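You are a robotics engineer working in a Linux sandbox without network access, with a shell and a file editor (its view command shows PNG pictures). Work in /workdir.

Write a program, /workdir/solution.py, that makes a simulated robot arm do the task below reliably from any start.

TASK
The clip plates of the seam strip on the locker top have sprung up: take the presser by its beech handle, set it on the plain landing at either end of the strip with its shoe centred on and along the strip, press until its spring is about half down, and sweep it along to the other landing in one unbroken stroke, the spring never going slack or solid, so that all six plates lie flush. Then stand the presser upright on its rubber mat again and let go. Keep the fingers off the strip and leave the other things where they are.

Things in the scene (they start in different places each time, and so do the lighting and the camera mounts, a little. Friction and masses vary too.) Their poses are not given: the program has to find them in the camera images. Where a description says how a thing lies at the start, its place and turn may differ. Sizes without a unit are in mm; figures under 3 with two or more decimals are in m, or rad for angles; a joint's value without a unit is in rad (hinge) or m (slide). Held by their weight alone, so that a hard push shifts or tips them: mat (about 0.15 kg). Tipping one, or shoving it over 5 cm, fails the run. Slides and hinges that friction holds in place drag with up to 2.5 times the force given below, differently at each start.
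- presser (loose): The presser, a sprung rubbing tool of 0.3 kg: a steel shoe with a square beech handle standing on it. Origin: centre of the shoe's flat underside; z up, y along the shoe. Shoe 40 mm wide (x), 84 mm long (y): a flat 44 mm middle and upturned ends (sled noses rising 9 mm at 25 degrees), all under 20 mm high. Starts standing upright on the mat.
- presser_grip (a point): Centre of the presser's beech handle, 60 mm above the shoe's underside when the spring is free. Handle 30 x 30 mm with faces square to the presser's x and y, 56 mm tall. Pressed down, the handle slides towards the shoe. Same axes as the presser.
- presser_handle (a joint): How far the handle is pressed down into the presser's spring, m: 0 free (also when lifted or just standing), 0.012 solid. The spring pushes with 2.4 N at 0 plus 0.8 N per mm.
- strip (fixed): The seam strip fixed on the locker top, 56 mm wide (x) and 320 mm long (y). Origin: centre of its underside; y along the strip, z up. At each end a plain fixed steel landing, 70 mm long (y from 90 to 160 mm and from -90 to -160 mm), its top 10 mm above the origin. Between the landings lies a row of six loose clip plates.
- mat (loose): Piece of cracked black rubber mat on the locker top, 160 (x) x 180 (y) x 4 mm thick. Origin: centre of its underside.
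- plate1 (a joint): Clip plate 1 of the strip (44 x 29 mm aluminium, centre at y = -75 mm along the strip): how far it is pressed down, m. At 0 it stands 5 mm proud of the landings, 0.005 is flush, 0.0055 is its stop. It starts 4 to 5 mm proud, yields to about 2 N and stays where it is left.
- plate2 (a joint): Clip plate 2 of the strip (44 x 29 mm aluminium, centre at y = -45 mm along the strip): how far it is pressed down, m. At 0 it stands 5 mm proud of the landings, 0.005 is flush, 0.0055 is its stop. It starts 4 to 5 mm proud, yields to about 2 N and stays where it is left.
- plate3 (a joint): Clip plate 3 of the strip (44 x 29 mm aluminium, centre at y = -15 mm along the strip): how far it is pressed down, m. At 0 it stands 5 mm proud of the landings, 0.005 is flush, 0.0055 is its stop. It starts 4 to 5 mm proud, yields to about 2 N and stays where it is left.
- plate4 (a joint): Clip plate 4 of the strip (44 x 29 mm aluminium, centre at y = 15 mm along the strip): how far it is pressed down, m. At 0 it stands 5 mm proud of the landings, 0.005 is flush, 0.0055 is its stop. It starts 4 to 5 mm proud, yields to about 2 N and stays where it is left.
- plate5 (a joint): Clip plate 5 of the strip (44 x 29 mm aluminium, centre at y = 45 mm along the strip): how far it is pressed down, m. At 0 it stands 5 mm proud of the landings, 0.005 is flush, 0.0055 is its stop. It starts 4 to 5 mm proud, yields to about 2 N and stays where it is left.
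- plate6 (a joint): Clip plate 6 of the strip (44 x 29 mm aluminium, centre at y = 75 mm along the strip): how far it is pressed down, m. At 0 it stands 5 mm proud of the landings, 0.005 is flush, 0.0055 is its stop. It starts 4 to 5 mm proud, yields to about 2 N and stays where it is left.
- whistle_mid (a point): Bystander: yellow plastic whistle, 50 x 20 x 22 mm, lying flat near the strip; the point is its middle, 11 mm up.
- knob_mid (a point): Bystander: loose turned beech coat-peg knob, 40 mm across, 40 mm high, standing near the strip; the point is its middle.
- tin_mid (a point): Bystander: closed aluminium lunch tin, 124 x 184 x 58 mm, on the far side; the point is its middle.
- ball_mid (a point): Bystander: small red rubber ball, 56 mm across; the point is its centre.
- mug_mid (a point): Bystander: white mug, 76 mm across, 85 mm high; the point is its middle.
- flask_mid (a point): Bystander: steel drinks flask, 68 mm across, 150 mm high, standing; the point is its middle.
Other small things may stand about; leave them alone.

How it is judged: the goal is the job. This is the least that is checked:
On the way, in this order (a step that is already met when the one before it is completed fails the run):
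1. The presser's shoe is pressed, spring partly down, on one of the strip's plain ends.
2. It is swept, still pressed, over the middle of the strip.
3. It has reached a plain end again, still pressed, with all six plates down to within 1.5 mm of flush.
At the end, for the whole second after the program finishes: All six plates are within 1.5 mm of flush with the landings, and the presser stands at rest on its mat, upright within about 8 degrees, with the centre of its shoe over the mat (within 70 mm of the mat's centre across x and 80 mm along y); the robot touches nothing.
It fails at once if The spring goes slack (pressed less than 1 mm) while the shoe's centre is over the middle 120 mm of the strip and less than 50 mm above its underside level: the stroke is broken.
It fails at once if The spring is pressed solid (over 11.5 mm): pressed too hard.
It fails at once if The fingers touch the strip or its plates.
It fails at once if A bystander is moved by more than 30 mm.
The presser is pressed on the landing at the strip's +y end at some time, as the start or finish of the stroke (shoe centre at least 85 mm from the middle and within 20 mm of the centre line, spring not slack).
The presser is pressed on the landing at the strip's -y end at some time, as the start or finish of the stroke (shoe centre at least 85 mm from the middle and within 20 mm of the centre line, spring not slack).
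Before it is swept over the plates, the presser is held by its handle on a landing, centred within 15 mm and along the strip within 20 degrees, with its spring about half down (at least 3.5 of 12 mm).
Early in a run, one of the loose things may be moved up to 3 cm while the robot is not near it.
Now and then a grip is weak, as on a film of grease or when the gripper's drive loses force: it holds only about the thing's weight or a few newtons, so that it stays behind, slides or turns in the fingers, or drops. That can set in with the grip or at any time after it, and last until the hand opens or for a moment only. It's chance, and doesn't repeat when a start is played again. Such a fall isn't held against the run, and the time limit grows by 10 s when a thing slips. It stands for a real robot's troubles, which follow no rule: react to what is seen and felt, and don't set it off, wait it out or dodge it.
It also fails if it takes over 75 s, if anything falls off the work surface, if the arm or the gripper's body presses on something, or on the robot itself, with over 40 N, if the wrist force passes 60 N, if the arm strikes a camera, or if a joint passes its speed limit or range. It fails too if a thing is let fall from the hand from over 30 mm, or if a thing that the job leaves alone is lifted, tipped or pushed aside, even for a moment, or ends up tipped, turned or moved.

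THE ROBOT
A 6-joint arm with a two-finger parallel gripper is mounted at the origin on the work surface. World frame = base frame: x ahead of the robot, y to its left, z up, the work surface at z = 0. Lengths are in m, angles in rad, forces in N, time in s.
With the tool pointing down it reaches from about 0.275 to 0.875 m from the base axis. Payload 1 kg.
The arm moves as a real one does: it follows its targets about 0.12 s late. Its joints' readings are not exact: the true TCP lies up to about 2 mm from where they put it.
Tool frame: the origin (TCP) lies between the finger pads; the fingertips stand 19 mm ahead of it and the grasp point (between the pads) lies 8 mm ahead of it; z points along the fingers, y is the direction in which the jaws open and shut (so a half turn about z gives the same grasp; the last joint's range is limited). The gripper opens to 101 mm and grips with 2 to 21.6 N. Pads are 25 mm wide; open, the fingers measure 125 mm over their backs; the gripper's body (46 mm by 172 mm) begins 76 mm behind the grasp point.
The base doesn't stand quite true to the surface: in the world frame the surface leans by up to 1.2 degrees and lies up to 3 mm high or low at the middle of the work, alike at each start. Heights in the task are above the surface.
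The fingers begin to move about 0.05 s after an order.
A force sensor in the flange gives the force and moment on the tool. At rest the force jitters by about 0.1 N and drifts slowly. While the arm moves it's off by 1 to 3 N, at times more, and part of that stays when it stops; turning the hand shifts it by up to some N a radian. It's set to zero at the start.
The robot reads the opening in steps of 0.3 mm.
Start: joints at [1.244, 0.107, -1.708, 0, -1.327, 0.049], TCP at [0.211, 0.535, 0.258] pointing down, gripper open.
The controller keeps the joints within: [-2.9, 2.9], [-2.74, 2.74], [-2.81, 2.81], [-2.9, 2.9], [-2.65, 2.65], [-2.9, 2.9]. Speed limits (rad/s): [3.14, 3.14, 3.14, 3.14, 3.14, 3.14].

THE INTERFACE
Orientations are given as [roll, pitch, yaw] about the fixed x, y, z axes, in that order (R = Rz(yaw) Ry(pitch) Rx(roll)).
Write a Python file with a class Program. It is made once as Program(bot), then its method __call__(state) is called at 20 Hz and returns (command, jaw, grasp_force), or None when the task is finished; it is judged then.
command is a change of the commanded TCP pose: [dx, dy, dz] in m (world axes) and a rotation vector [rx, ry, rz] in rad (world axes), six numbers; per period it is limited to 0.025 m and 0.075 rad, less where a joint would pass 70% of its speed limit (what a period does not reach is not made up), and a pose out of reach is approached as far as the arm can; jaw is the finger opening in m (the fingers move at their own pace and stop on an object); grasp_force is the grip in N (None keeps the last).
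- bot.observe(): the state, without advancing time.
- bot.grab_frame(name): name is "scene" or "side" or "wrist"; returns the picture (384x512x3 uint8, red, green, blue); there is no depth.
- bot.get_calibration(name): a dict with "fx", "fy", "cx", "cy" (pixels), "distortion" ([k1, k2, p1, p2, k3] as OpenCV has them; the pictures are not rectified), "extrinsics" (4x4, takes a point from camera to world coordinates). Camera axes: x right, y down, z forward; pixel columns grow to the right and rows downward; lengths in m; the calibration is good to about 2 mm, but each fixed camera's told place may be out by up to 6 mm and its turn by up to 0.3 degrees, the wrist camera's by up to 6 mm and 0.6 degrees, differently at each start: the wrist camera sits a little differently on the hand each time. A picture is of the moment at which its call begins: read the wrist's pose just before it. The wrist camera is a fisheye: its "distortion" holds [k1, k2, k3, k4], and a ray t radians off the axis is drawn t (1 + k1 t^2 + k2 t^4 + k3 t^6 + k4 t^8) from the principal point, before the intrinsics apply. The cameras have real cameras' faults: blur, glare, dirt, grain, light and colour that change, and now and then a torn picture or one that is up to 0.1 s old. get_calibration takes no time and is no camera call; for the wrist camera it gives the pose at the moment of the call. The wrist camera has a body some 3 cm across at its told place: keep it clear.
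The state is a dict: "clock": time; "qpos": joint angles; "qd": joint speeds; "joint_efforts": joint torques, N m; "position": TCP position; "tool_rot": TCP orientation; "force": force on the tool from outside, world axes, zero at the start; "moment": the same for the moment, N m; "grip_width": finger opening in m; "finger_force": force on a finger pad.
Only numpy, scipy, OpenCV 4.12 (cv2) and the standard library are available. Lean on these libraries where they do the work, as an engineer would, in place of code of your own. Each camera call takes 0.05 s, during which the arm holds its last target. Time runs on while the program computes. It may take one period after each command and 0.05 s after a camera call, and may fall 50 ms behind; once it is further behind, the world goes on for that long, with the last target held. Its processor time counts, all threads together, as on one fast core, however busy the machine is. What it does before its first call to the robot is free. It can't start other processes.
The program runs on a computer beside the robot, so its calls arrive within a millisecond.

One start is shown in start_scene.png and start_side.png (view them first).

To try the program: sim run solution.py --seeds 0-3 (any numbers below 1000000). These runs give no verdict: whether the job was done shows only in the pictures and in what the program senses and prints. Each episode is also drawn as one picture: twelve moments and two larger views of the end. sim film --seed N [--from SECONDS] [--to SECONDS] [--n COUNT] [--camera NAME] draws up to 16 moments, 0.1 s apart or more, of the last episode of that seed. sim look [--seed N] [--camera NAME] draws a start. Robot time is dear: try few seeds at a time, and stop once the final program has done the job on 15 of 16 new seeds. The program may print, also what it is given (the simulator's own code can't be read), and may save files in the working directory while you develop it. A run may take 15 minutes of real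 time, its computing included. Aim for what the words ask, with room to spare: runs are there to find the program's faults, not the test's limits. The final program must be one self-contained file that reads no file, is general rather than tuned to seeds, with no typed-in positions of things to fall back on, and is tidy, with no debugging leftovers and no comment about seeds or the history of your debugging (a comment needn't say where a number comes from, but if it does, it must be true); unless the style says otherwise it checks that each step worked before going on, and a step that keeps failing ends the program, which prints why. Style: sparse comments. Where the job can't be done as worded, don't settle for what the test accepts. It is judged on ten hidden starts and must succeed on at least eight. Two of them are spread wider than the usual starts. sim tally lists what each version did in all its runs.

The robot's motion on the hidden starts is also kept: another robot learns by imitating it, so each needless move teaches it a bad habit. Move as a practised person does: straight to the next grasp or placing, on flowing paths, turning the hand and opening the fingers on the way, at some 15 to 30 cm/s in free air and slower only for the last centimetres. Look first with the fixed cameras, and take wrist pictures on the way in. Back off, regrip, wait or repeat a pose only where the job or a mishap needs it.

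View /workdir/start_scene.png

View /workdir/start_side.png

```bash
cd /workdir; ls -la; sim --help; sim run --help; sim look --help; sim film --help; nproc; python3 -c "import cv2,scipy,sys;print(cv2.__version__,scipy.__version__,sys.version)"
```

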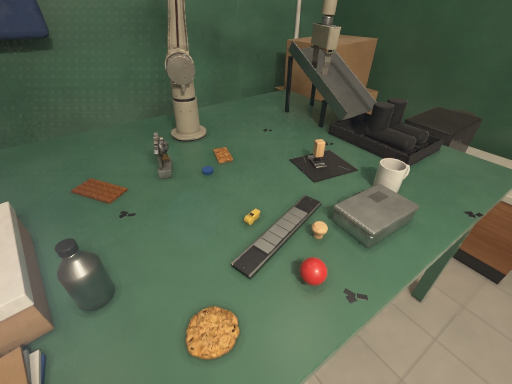

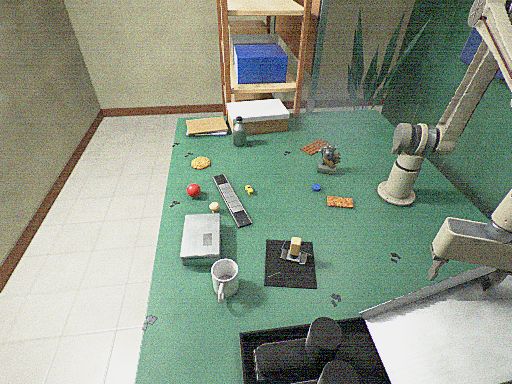

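```text
total 720
drwxr-xr-x  3 agent agent   4096 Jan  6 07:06 .
drwxr-xr-x 23 root  root    4096 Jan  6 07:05 ..
drwxr-xr-x  2 agent agent   4096 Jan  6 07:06 pics
-rw-r--r--  1 agent agent 234386 Jan  1  1970 start_scene.png
-rw-r--r--  1 agent agent 486545 Jan  1  1970 start_side.png
usage: sim [-h] {run,look,film,tally} ...

positional arguments:
  {run,look,film,tally}

options:
  -h, --help            show this help message and exit
usage: sim run [-h] [--seeds SEEDS] [--film] program

positional arguments:
  program

options:
  -h, --help     show this help message and exit
  --seeds SEEDS
  --film
usage: sim look [-h] [--seed SEED] [--camera CAMERA]

options:
  -h, --help       show this help message and exit
  --seed SEED
  --camera CAMERA
usage: sim film [-h] [--seed SEED] [--from START] [--to STOP] [--n N]
                [--camera CAMERA]

options:
  -h, --help       show this help message and exit
  --seed SEED
  --from START
  --to STOP
  --n N
  --camera CAMERA
4
4.12.0 1.16.1 3.13.15 (main, Aug  5 2026, 12:25:43) [GCC 15.3.0]
```

```bash
cd /workdir; mkdir -p d; cat > grab.py <<'E'
import numpy as np, pickle, time, os
class Program:
    def __init__(s,bot): s.bot=bot
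    def __call__(s,st):
        o={'st':st}
        for n in ('scene','side','wrist'):
            o[n]=[s.bot.grab_frame(n) for _ in range(3)]
            o[n+'_cal']=s.bot.get_calibration(n)
        k=len([f for f in os.listdir('/workdir/d') if f.startswith('g')])
        pickle.dump(o,open('/workdir/d/g%d_%d.pkl'%(time.time()*1000,os.getpid()),'wb'))
        print(st); 
        for n in ('scene','side','wrist'): print(o[n+'_cal'])
        return None
E
time sim run grab.py --seeds 0; ls d pics
```

```text
seed 0: ran (1.75 s)
  peaks (forces smoothed over 0.04 s; joint_speed as a share of its limit): {'wrist_N': 0.35, 'joint_speed': 0.0}
  printed:
    {'clock': 0.0, 'qpos': array([ 1.24383525,  0.11636118, -1.70749059,  0.00243243, -1.32696684,
            0.04900179]), 'qd': array([ 0.00251535,  0.00043081, -0.00692699,  0.00108213, -0.00921741,
            0.00044116]), 'joint_efforts': array([ 1.16498442e-01, -1.66384146e+01,  1.42503377e+01, -5.73764322e-01,
           -6.50326956e-02,  6.49958267e-03]), 'position': array([0.21049245, 0.53504812, 0.25197403]), 'tool_rot': array([-3.13969237,  0.00933093,  1.1942442 ]), 'force': array([0., 0., 0.]), 'moment': array([-4.79077816e-05, -6.74077792e-04,  4.07756667e-04]), 'finger_force': 0.0, 'grip_width': 0.100734}
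    {'fx': 263.6088888888889, 'fy': 263.6088888888889, 'cx': 255.5, 'cy': 191.5, 'distortion': array([-0.0091,  0.0116,  0.    ,  0.    ,  0.    ]), 'extrinsics': array([[ 0.58442122,  0.50299784, -0.63674564,  1.03552161],
           [ 0.81128492, -0.34634515,  0.4710221 , -0.38149762],
           [ 0.01638933, -0.79185745, -0.61048602,  0.50785201],
           [ 0.        ,  0.        ,  0.        ,  1.        ]])}
    {'fx': 293.08000000000004, 'fy': 293.168, 'cx': 257.48400000000004, 'cy': 186.324, 'distortion': array([-0.0326 ,  0.03686, -0.00016, -0.00024, -0.01284]), 'extrinsics': array([[-0.9934363 ,  0.06531361, -0.09390664,  0.69815076],
           [ 0.11405513,  0.62806368, -0.76975804,  0.82444904],
           [ 0.00870367, -0.77541611, -0.63139061,  0.79469216],
           [ 0.        ,  0.        ,  0.        ,  1.        ]])}
    {'fx': 335.44000000000005, 'fy': 335.20000000000005, 'cx': 255.5, 'cy': 191.5, 'distortion': array([-0.012,  0.   ,  0.   ,  0.   ]), 'extrinsics': array([[ 0.92992766, -0.34931581, -0.11494786,  0.24430728],
           [-0.36773986, -0.8845092 , -0.28707292,  0.6098982 ],
           [-0.00139333,  0.30922796, -0.95098692,  0.38018091],
           [ 0.        ,  0.        ,  0.        ,  1.        ]])}
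1 run
d:
g1799219186556_882.pkl

pics:

real	0m7.177s
user	0m0.030s
sys	0m0.013s
```

```bash
cd /workdir; mv d/g*.pkl d/s0.pkl; for s in 1 2 3 4 5 6 7 8 9 10 11; do sim run grab.py --seeds $s >/dev/null; mv d/g*.pkl d/s$s.pkl; done
cat > mont.py <<'E'
import pickle,cv2,numpy as np
for n in ('scene','side','wrist'):
    ims=[pickle.load(open(f'd/s{i}.pkl','rb'))[n][0][:,:,::-1] for i in range(12)]
    cv2.imwrite(f'm_{n}.png',np.vstack([np.hstack(ims[i*3:i*3+3]) for i in range(4)]))
for i in range(12):
    o=pickle.load(open(f'd/s{i}.pkl','rb')); print(i,o['st']['position'].round(3),[o[n+'_cal']['extrinsics'][:3,3].round(3) for n in ('scene','side','wrist')])
E
python3 mont.py; ls pics
```

View /workdir/m_scene.png

View /workdir/m_side.png

View /workdir/m_wrist.png

```text
0 [0.21  0.535 0.252] [array([ 1.036, -0.381,  0.508]), array([0.698, 0.824, 0.795]), array([0.244, 0.61 , 0.38 ])]
1 [0.21  0.535 0.252] [array([ 1.039, -0.403,  0.469]), array([0.698, 0.839, 0.809]), array([0.244, 0.61 , 0.38 ])]
2 [0.21  0.535 0.252] [array([ 1.055, -0.375,  0.494]), array([0.694, 0.842, 0.831]), array([0.244, 0.61 , 0.38 ])]
3 [0.21  0.535 0.252] [array([ 1.054, -0.391,  0.495]), array([0.678, 0.848, 0.795]), array([0.244, 0.61 , 0.38 ])]
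4 [0.21  0.535 0.252] [array([ 1.052, -0.366,  0.495]), array([0.713, 0.811, 0.824]), array([0.244, 0.61 , 0.38 ])]
5 [0.21  0.535 0.252] [array([ 1.042, -0.394,  0.494]), array([0.681, 0.835, 0.815]), array([0.244, 0.61 , 0.38 ])]
6 [0.21  0.535 0.252] [array([ 1.037, -0.387,  0.5  ]), array([0.698, 0.825, 0.808]), array([0.244, 0.61 , 0.38 ])]
7 [0.21  0.535 0.252] [array([ 1.03 , -0.398,  0.469]), array([0.68 , 0.82 , 0.815]), array([0.244, 0.61 , 0.38 ])]
8 [0.21  0.535 0.252] [array([ 1.069, -0.382,  0.469]), array([0.712, 0.826, 0.833]), array([0.244, 0.61 , 0.38 ])]
9 [0.21  0.535 0.252] [array([ 1.043, -0.374,  0.481]), array([0.711, 0.841, 0.818]), array([0.244, 0.61 , 0.38 ])]
10 [0.21  0.535 0.252] [array([ 1.039, -0.376,  0.492]), array([0.715, 0.843, 0.834]), array([0.244, 0.61 , 0.38 ])]
11 [0.21  0.535 0.252] [array([ 1.03 , -0.365,  0.493]), array([0.705, 0.822, 0.837]), array([0.244, 0.61 , 0.38 ])]
```

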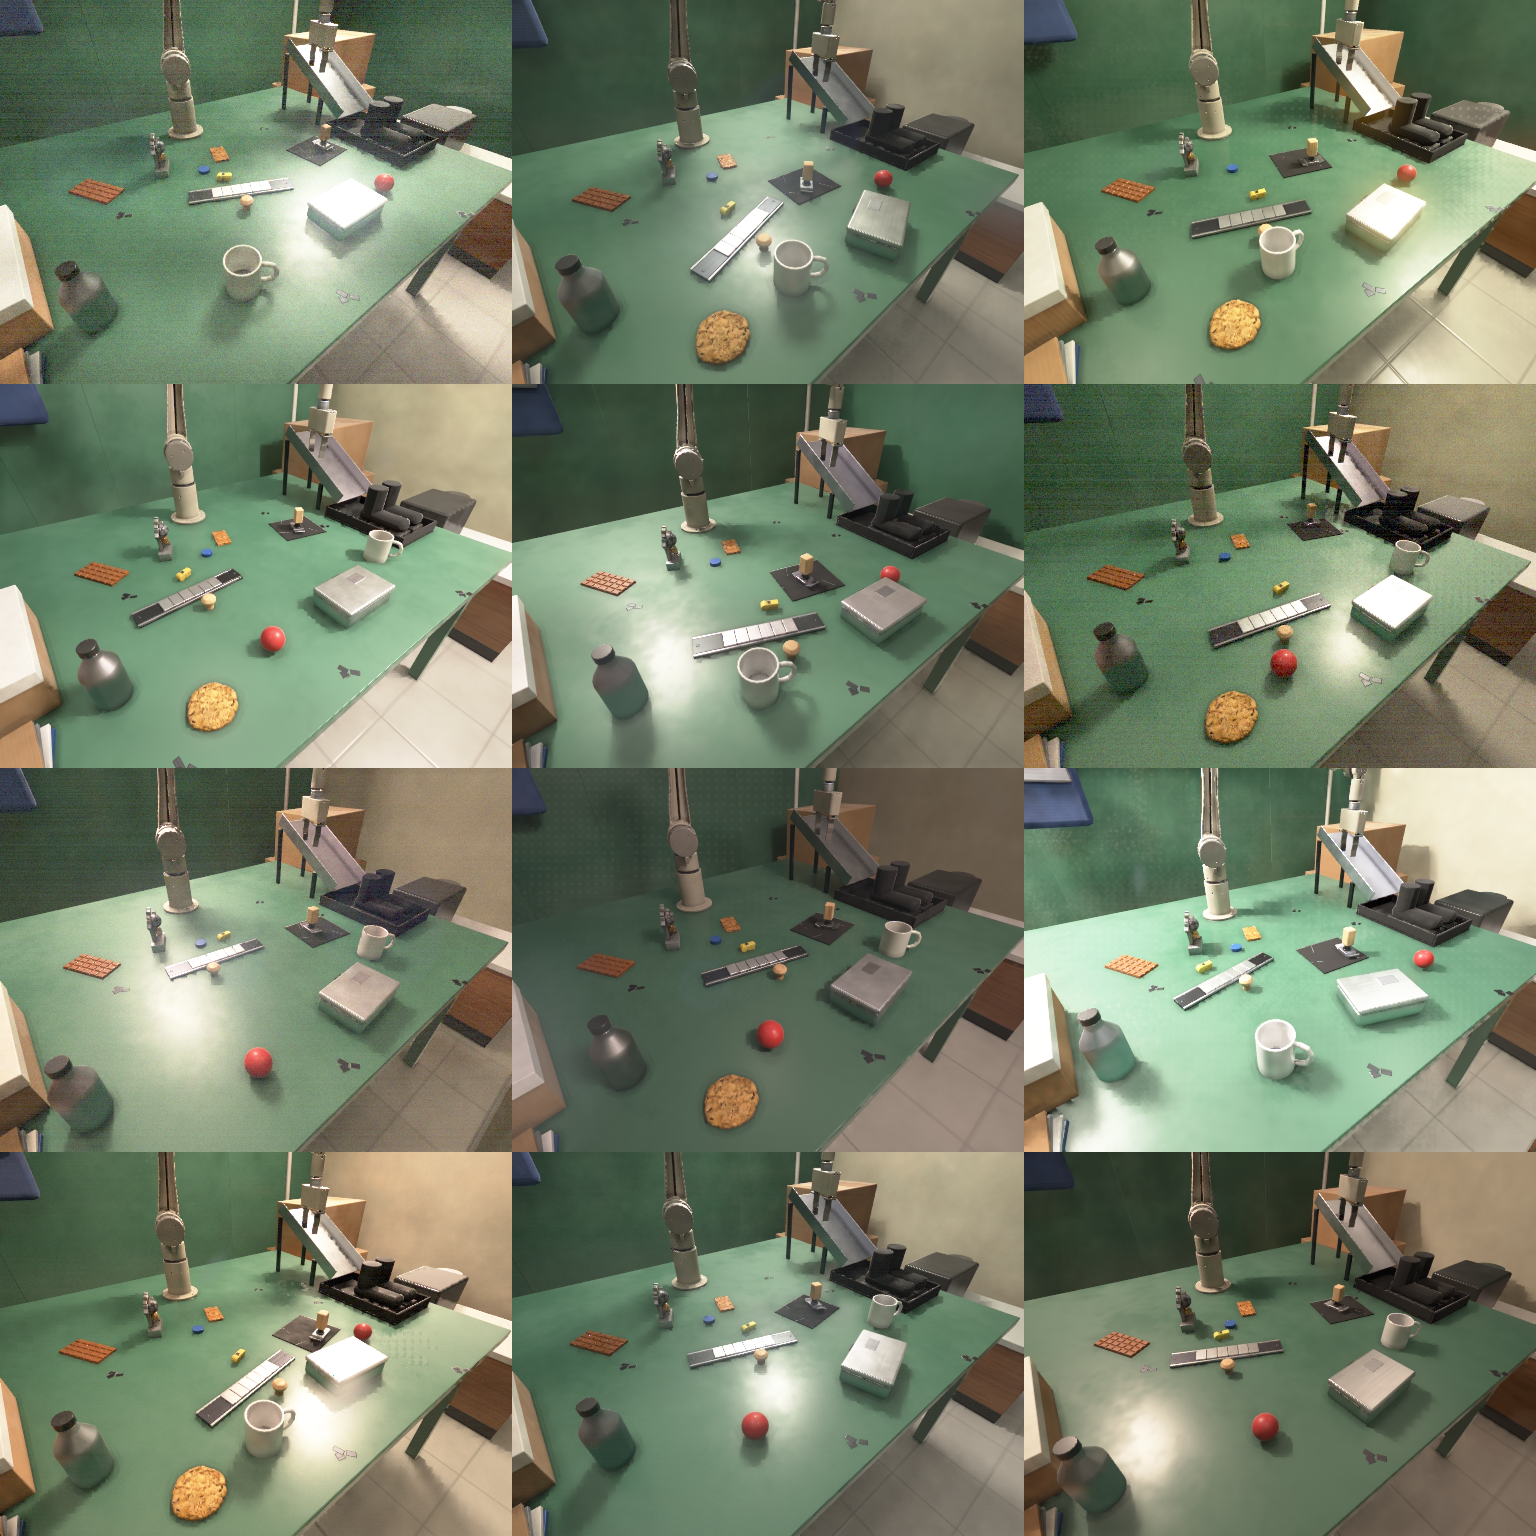

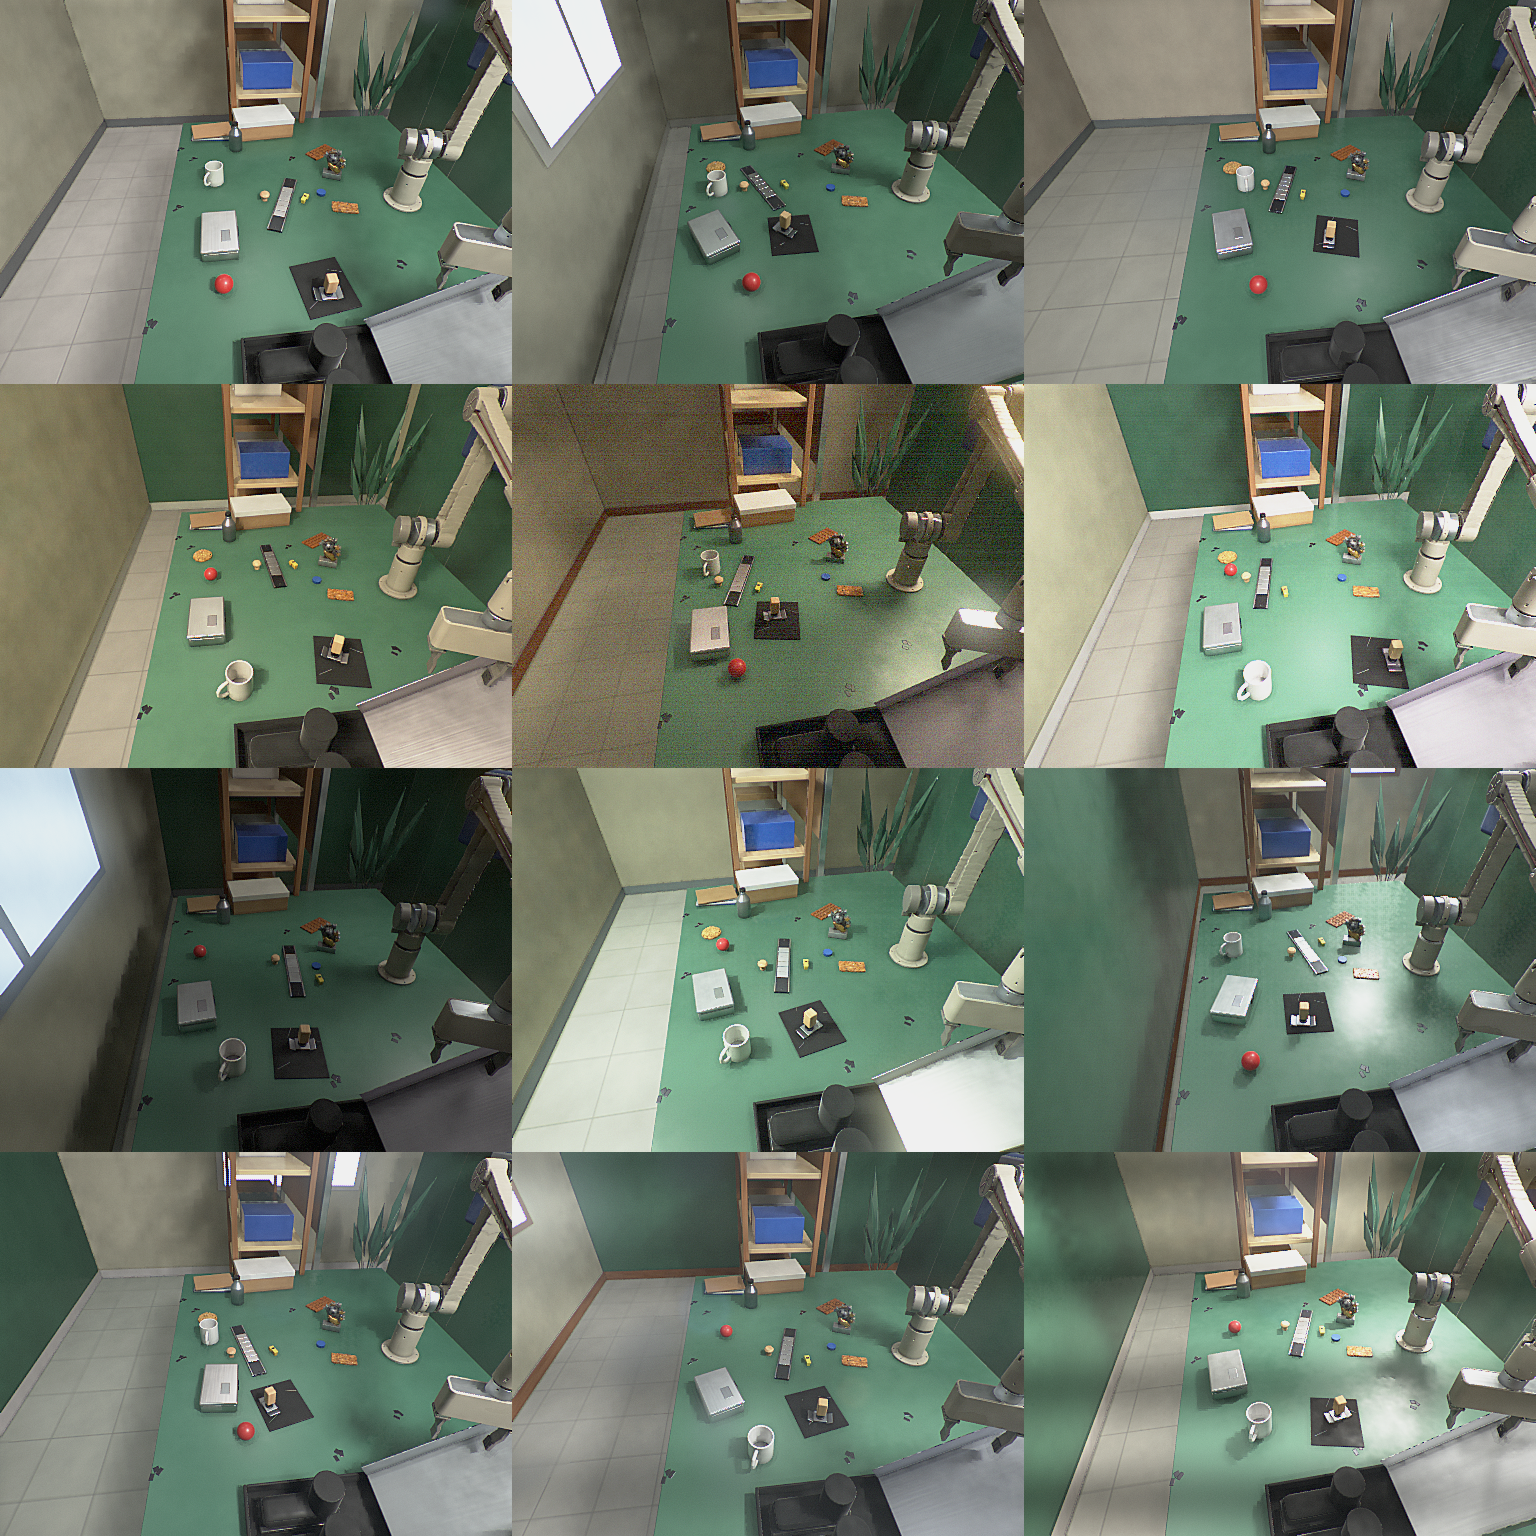

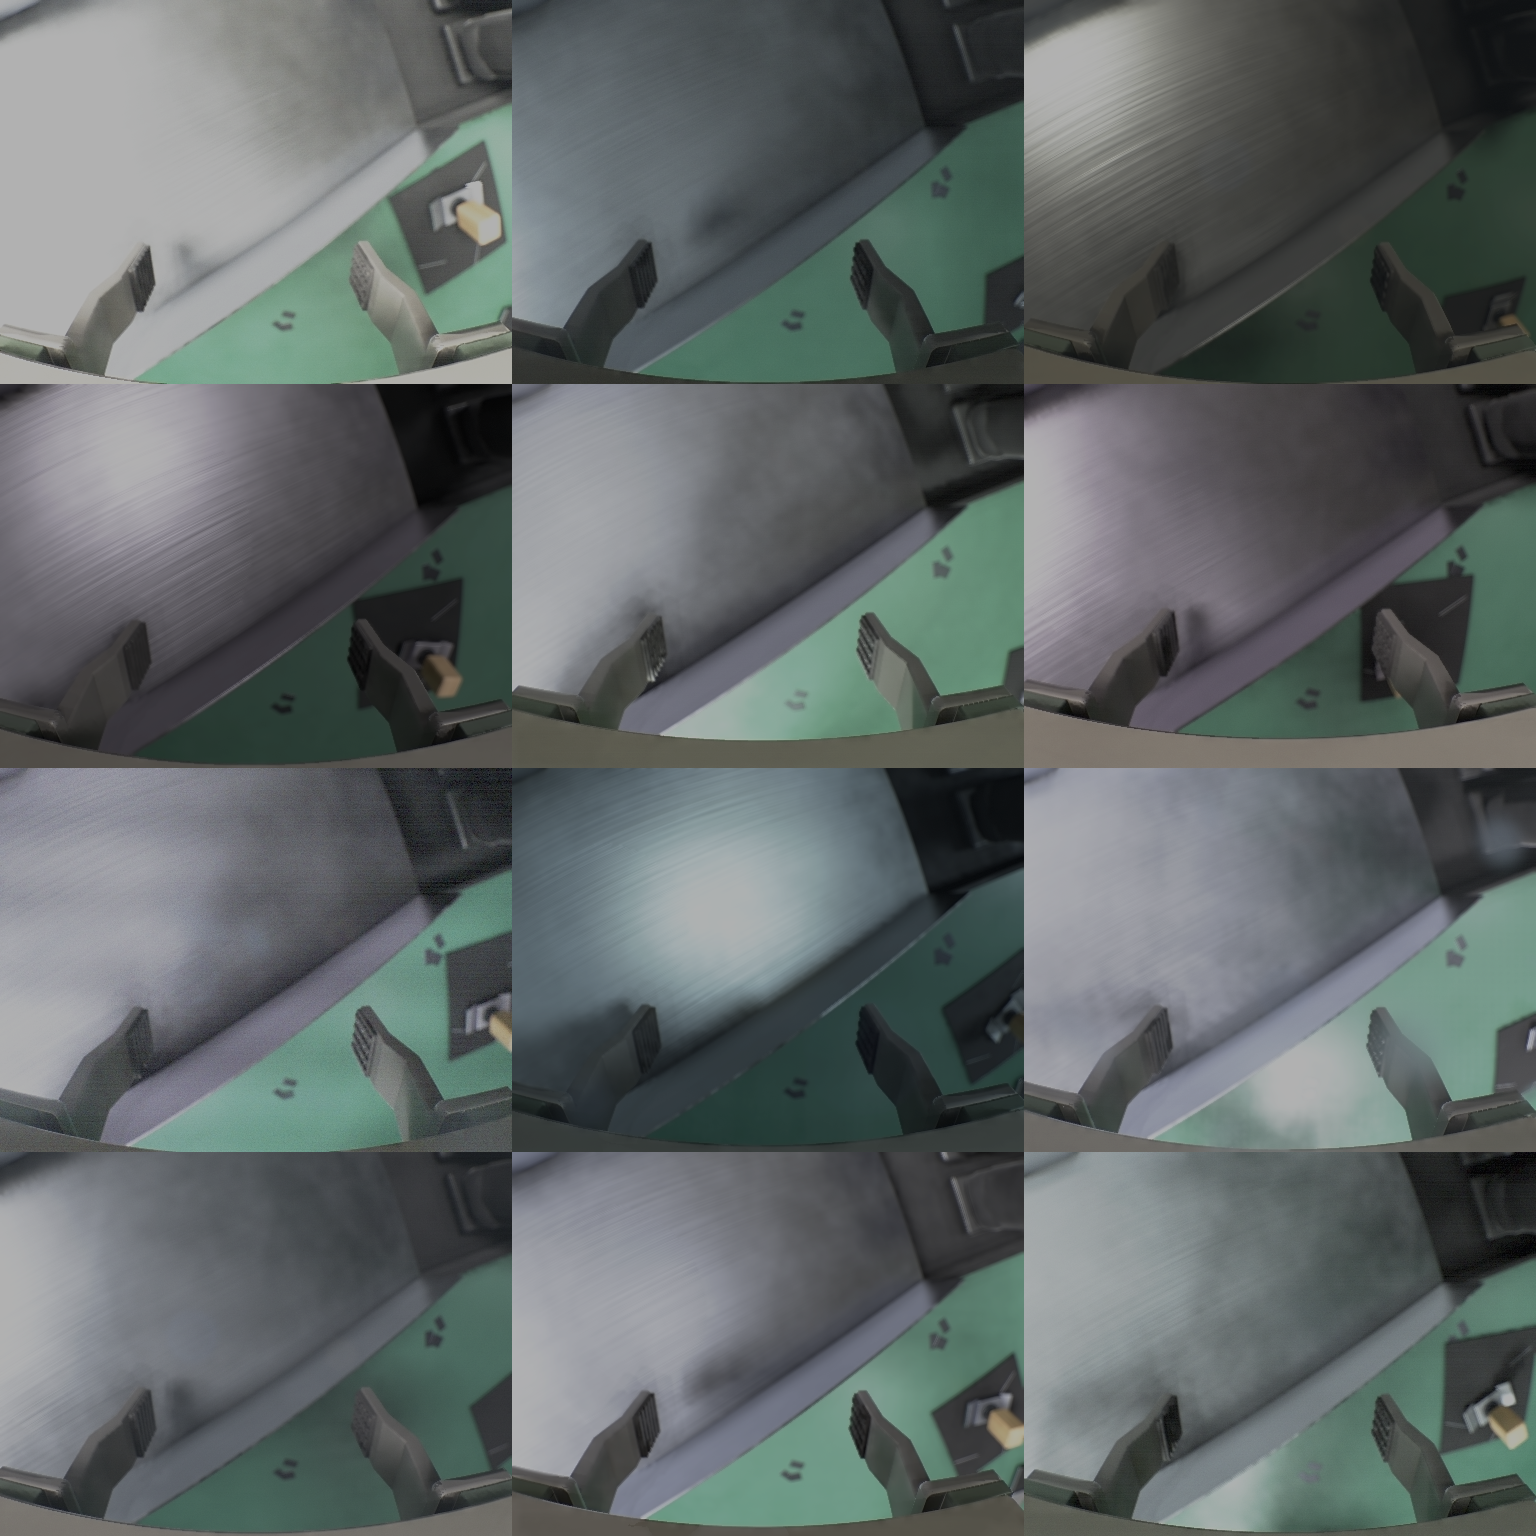

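```bash
cd /workdir; cat > lib.py <<'E'
import pickle,cv2,numpy as np
def proj(cal,P,fish=False):
    T=cal['extrinsics']; C=(np.asarray(P,float).reshape(-1,3)-T[:3,3])@T[:3,:3]
    K=np.array([[cal['fx'],0,cal['cx']],[0,cal['fy'],cal['cy']],[0,0,1]])
    d=np.array(cal['distortion'])
    if len(d)==4: u=cv2.fisheye.projectPoints(C[None],np.zeros(3),np.zeros(3),K,d)[0]
    else: u=cv2.projectPoints(C,np.zeros(3),np.zeros(3),K,d)[0]
    return u.reshape(np.shape(P)[:-1]+(2,))
def top(im,cal,x0,x1,y0,y1,z,r):
    X,Y=np.meshgrid(np.arange(x0,x1,r),np.arange(y1,y0,-r))
    u=proj(cal,np.dstack([X,Y,X*0+z])).astype(np.float32)
    return cv2.remap(im,u,None,cv2.INTER_CUBIC)
E
cat > t.py <<'E'
from lib import *
rows=[]
for i in range(8):
    o=pickle.load(open(f'd/s{i}.pkl','rb'))
    rows.append(np.hstack([top(np.mean(o[n],0).astype(np.uint8),o[n+'_cal'],.1,.9,-.35,.6,0.005,.002)[:,:,::-1] for n in ('scene','side')]))
cv2.imwrite('t.png',np.vstack([np.hstack(rows[i*2:i*2+2]) for i in range(4)]))
im=cv2.imread('start_scene.png')[125:190,285:360]
o=pickle.load(open(f'd/s0.pkl','rb'))
a=cv2.resize(im,(750,650),interpolation=cv2.INTER_CUBIC)
b=cv2.resize(o['side'][0][255:320,290:365,::-1],(750,650),interpolation=cv2.INTER_CUBIC)
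c=cv2.resize(o['wrist'][0][160:264,392:512,::-1],(750,650),interpolation=cv2.INTER_CUBIC)
o=pickle.load(open(f'd/s4.pkl','rb'))
d=cv2.resize(o['scene'][0][160:290,170:320,::-1],(750,650),interpolation=cv2.INTER_CUBIC)
cv2.imwrite('z.png',np.vstack([np.hstack([a,b]),np.hstack([c,d])]))
E
python3 t.py
```

View /workdir/t.png

View /workdir/z.png

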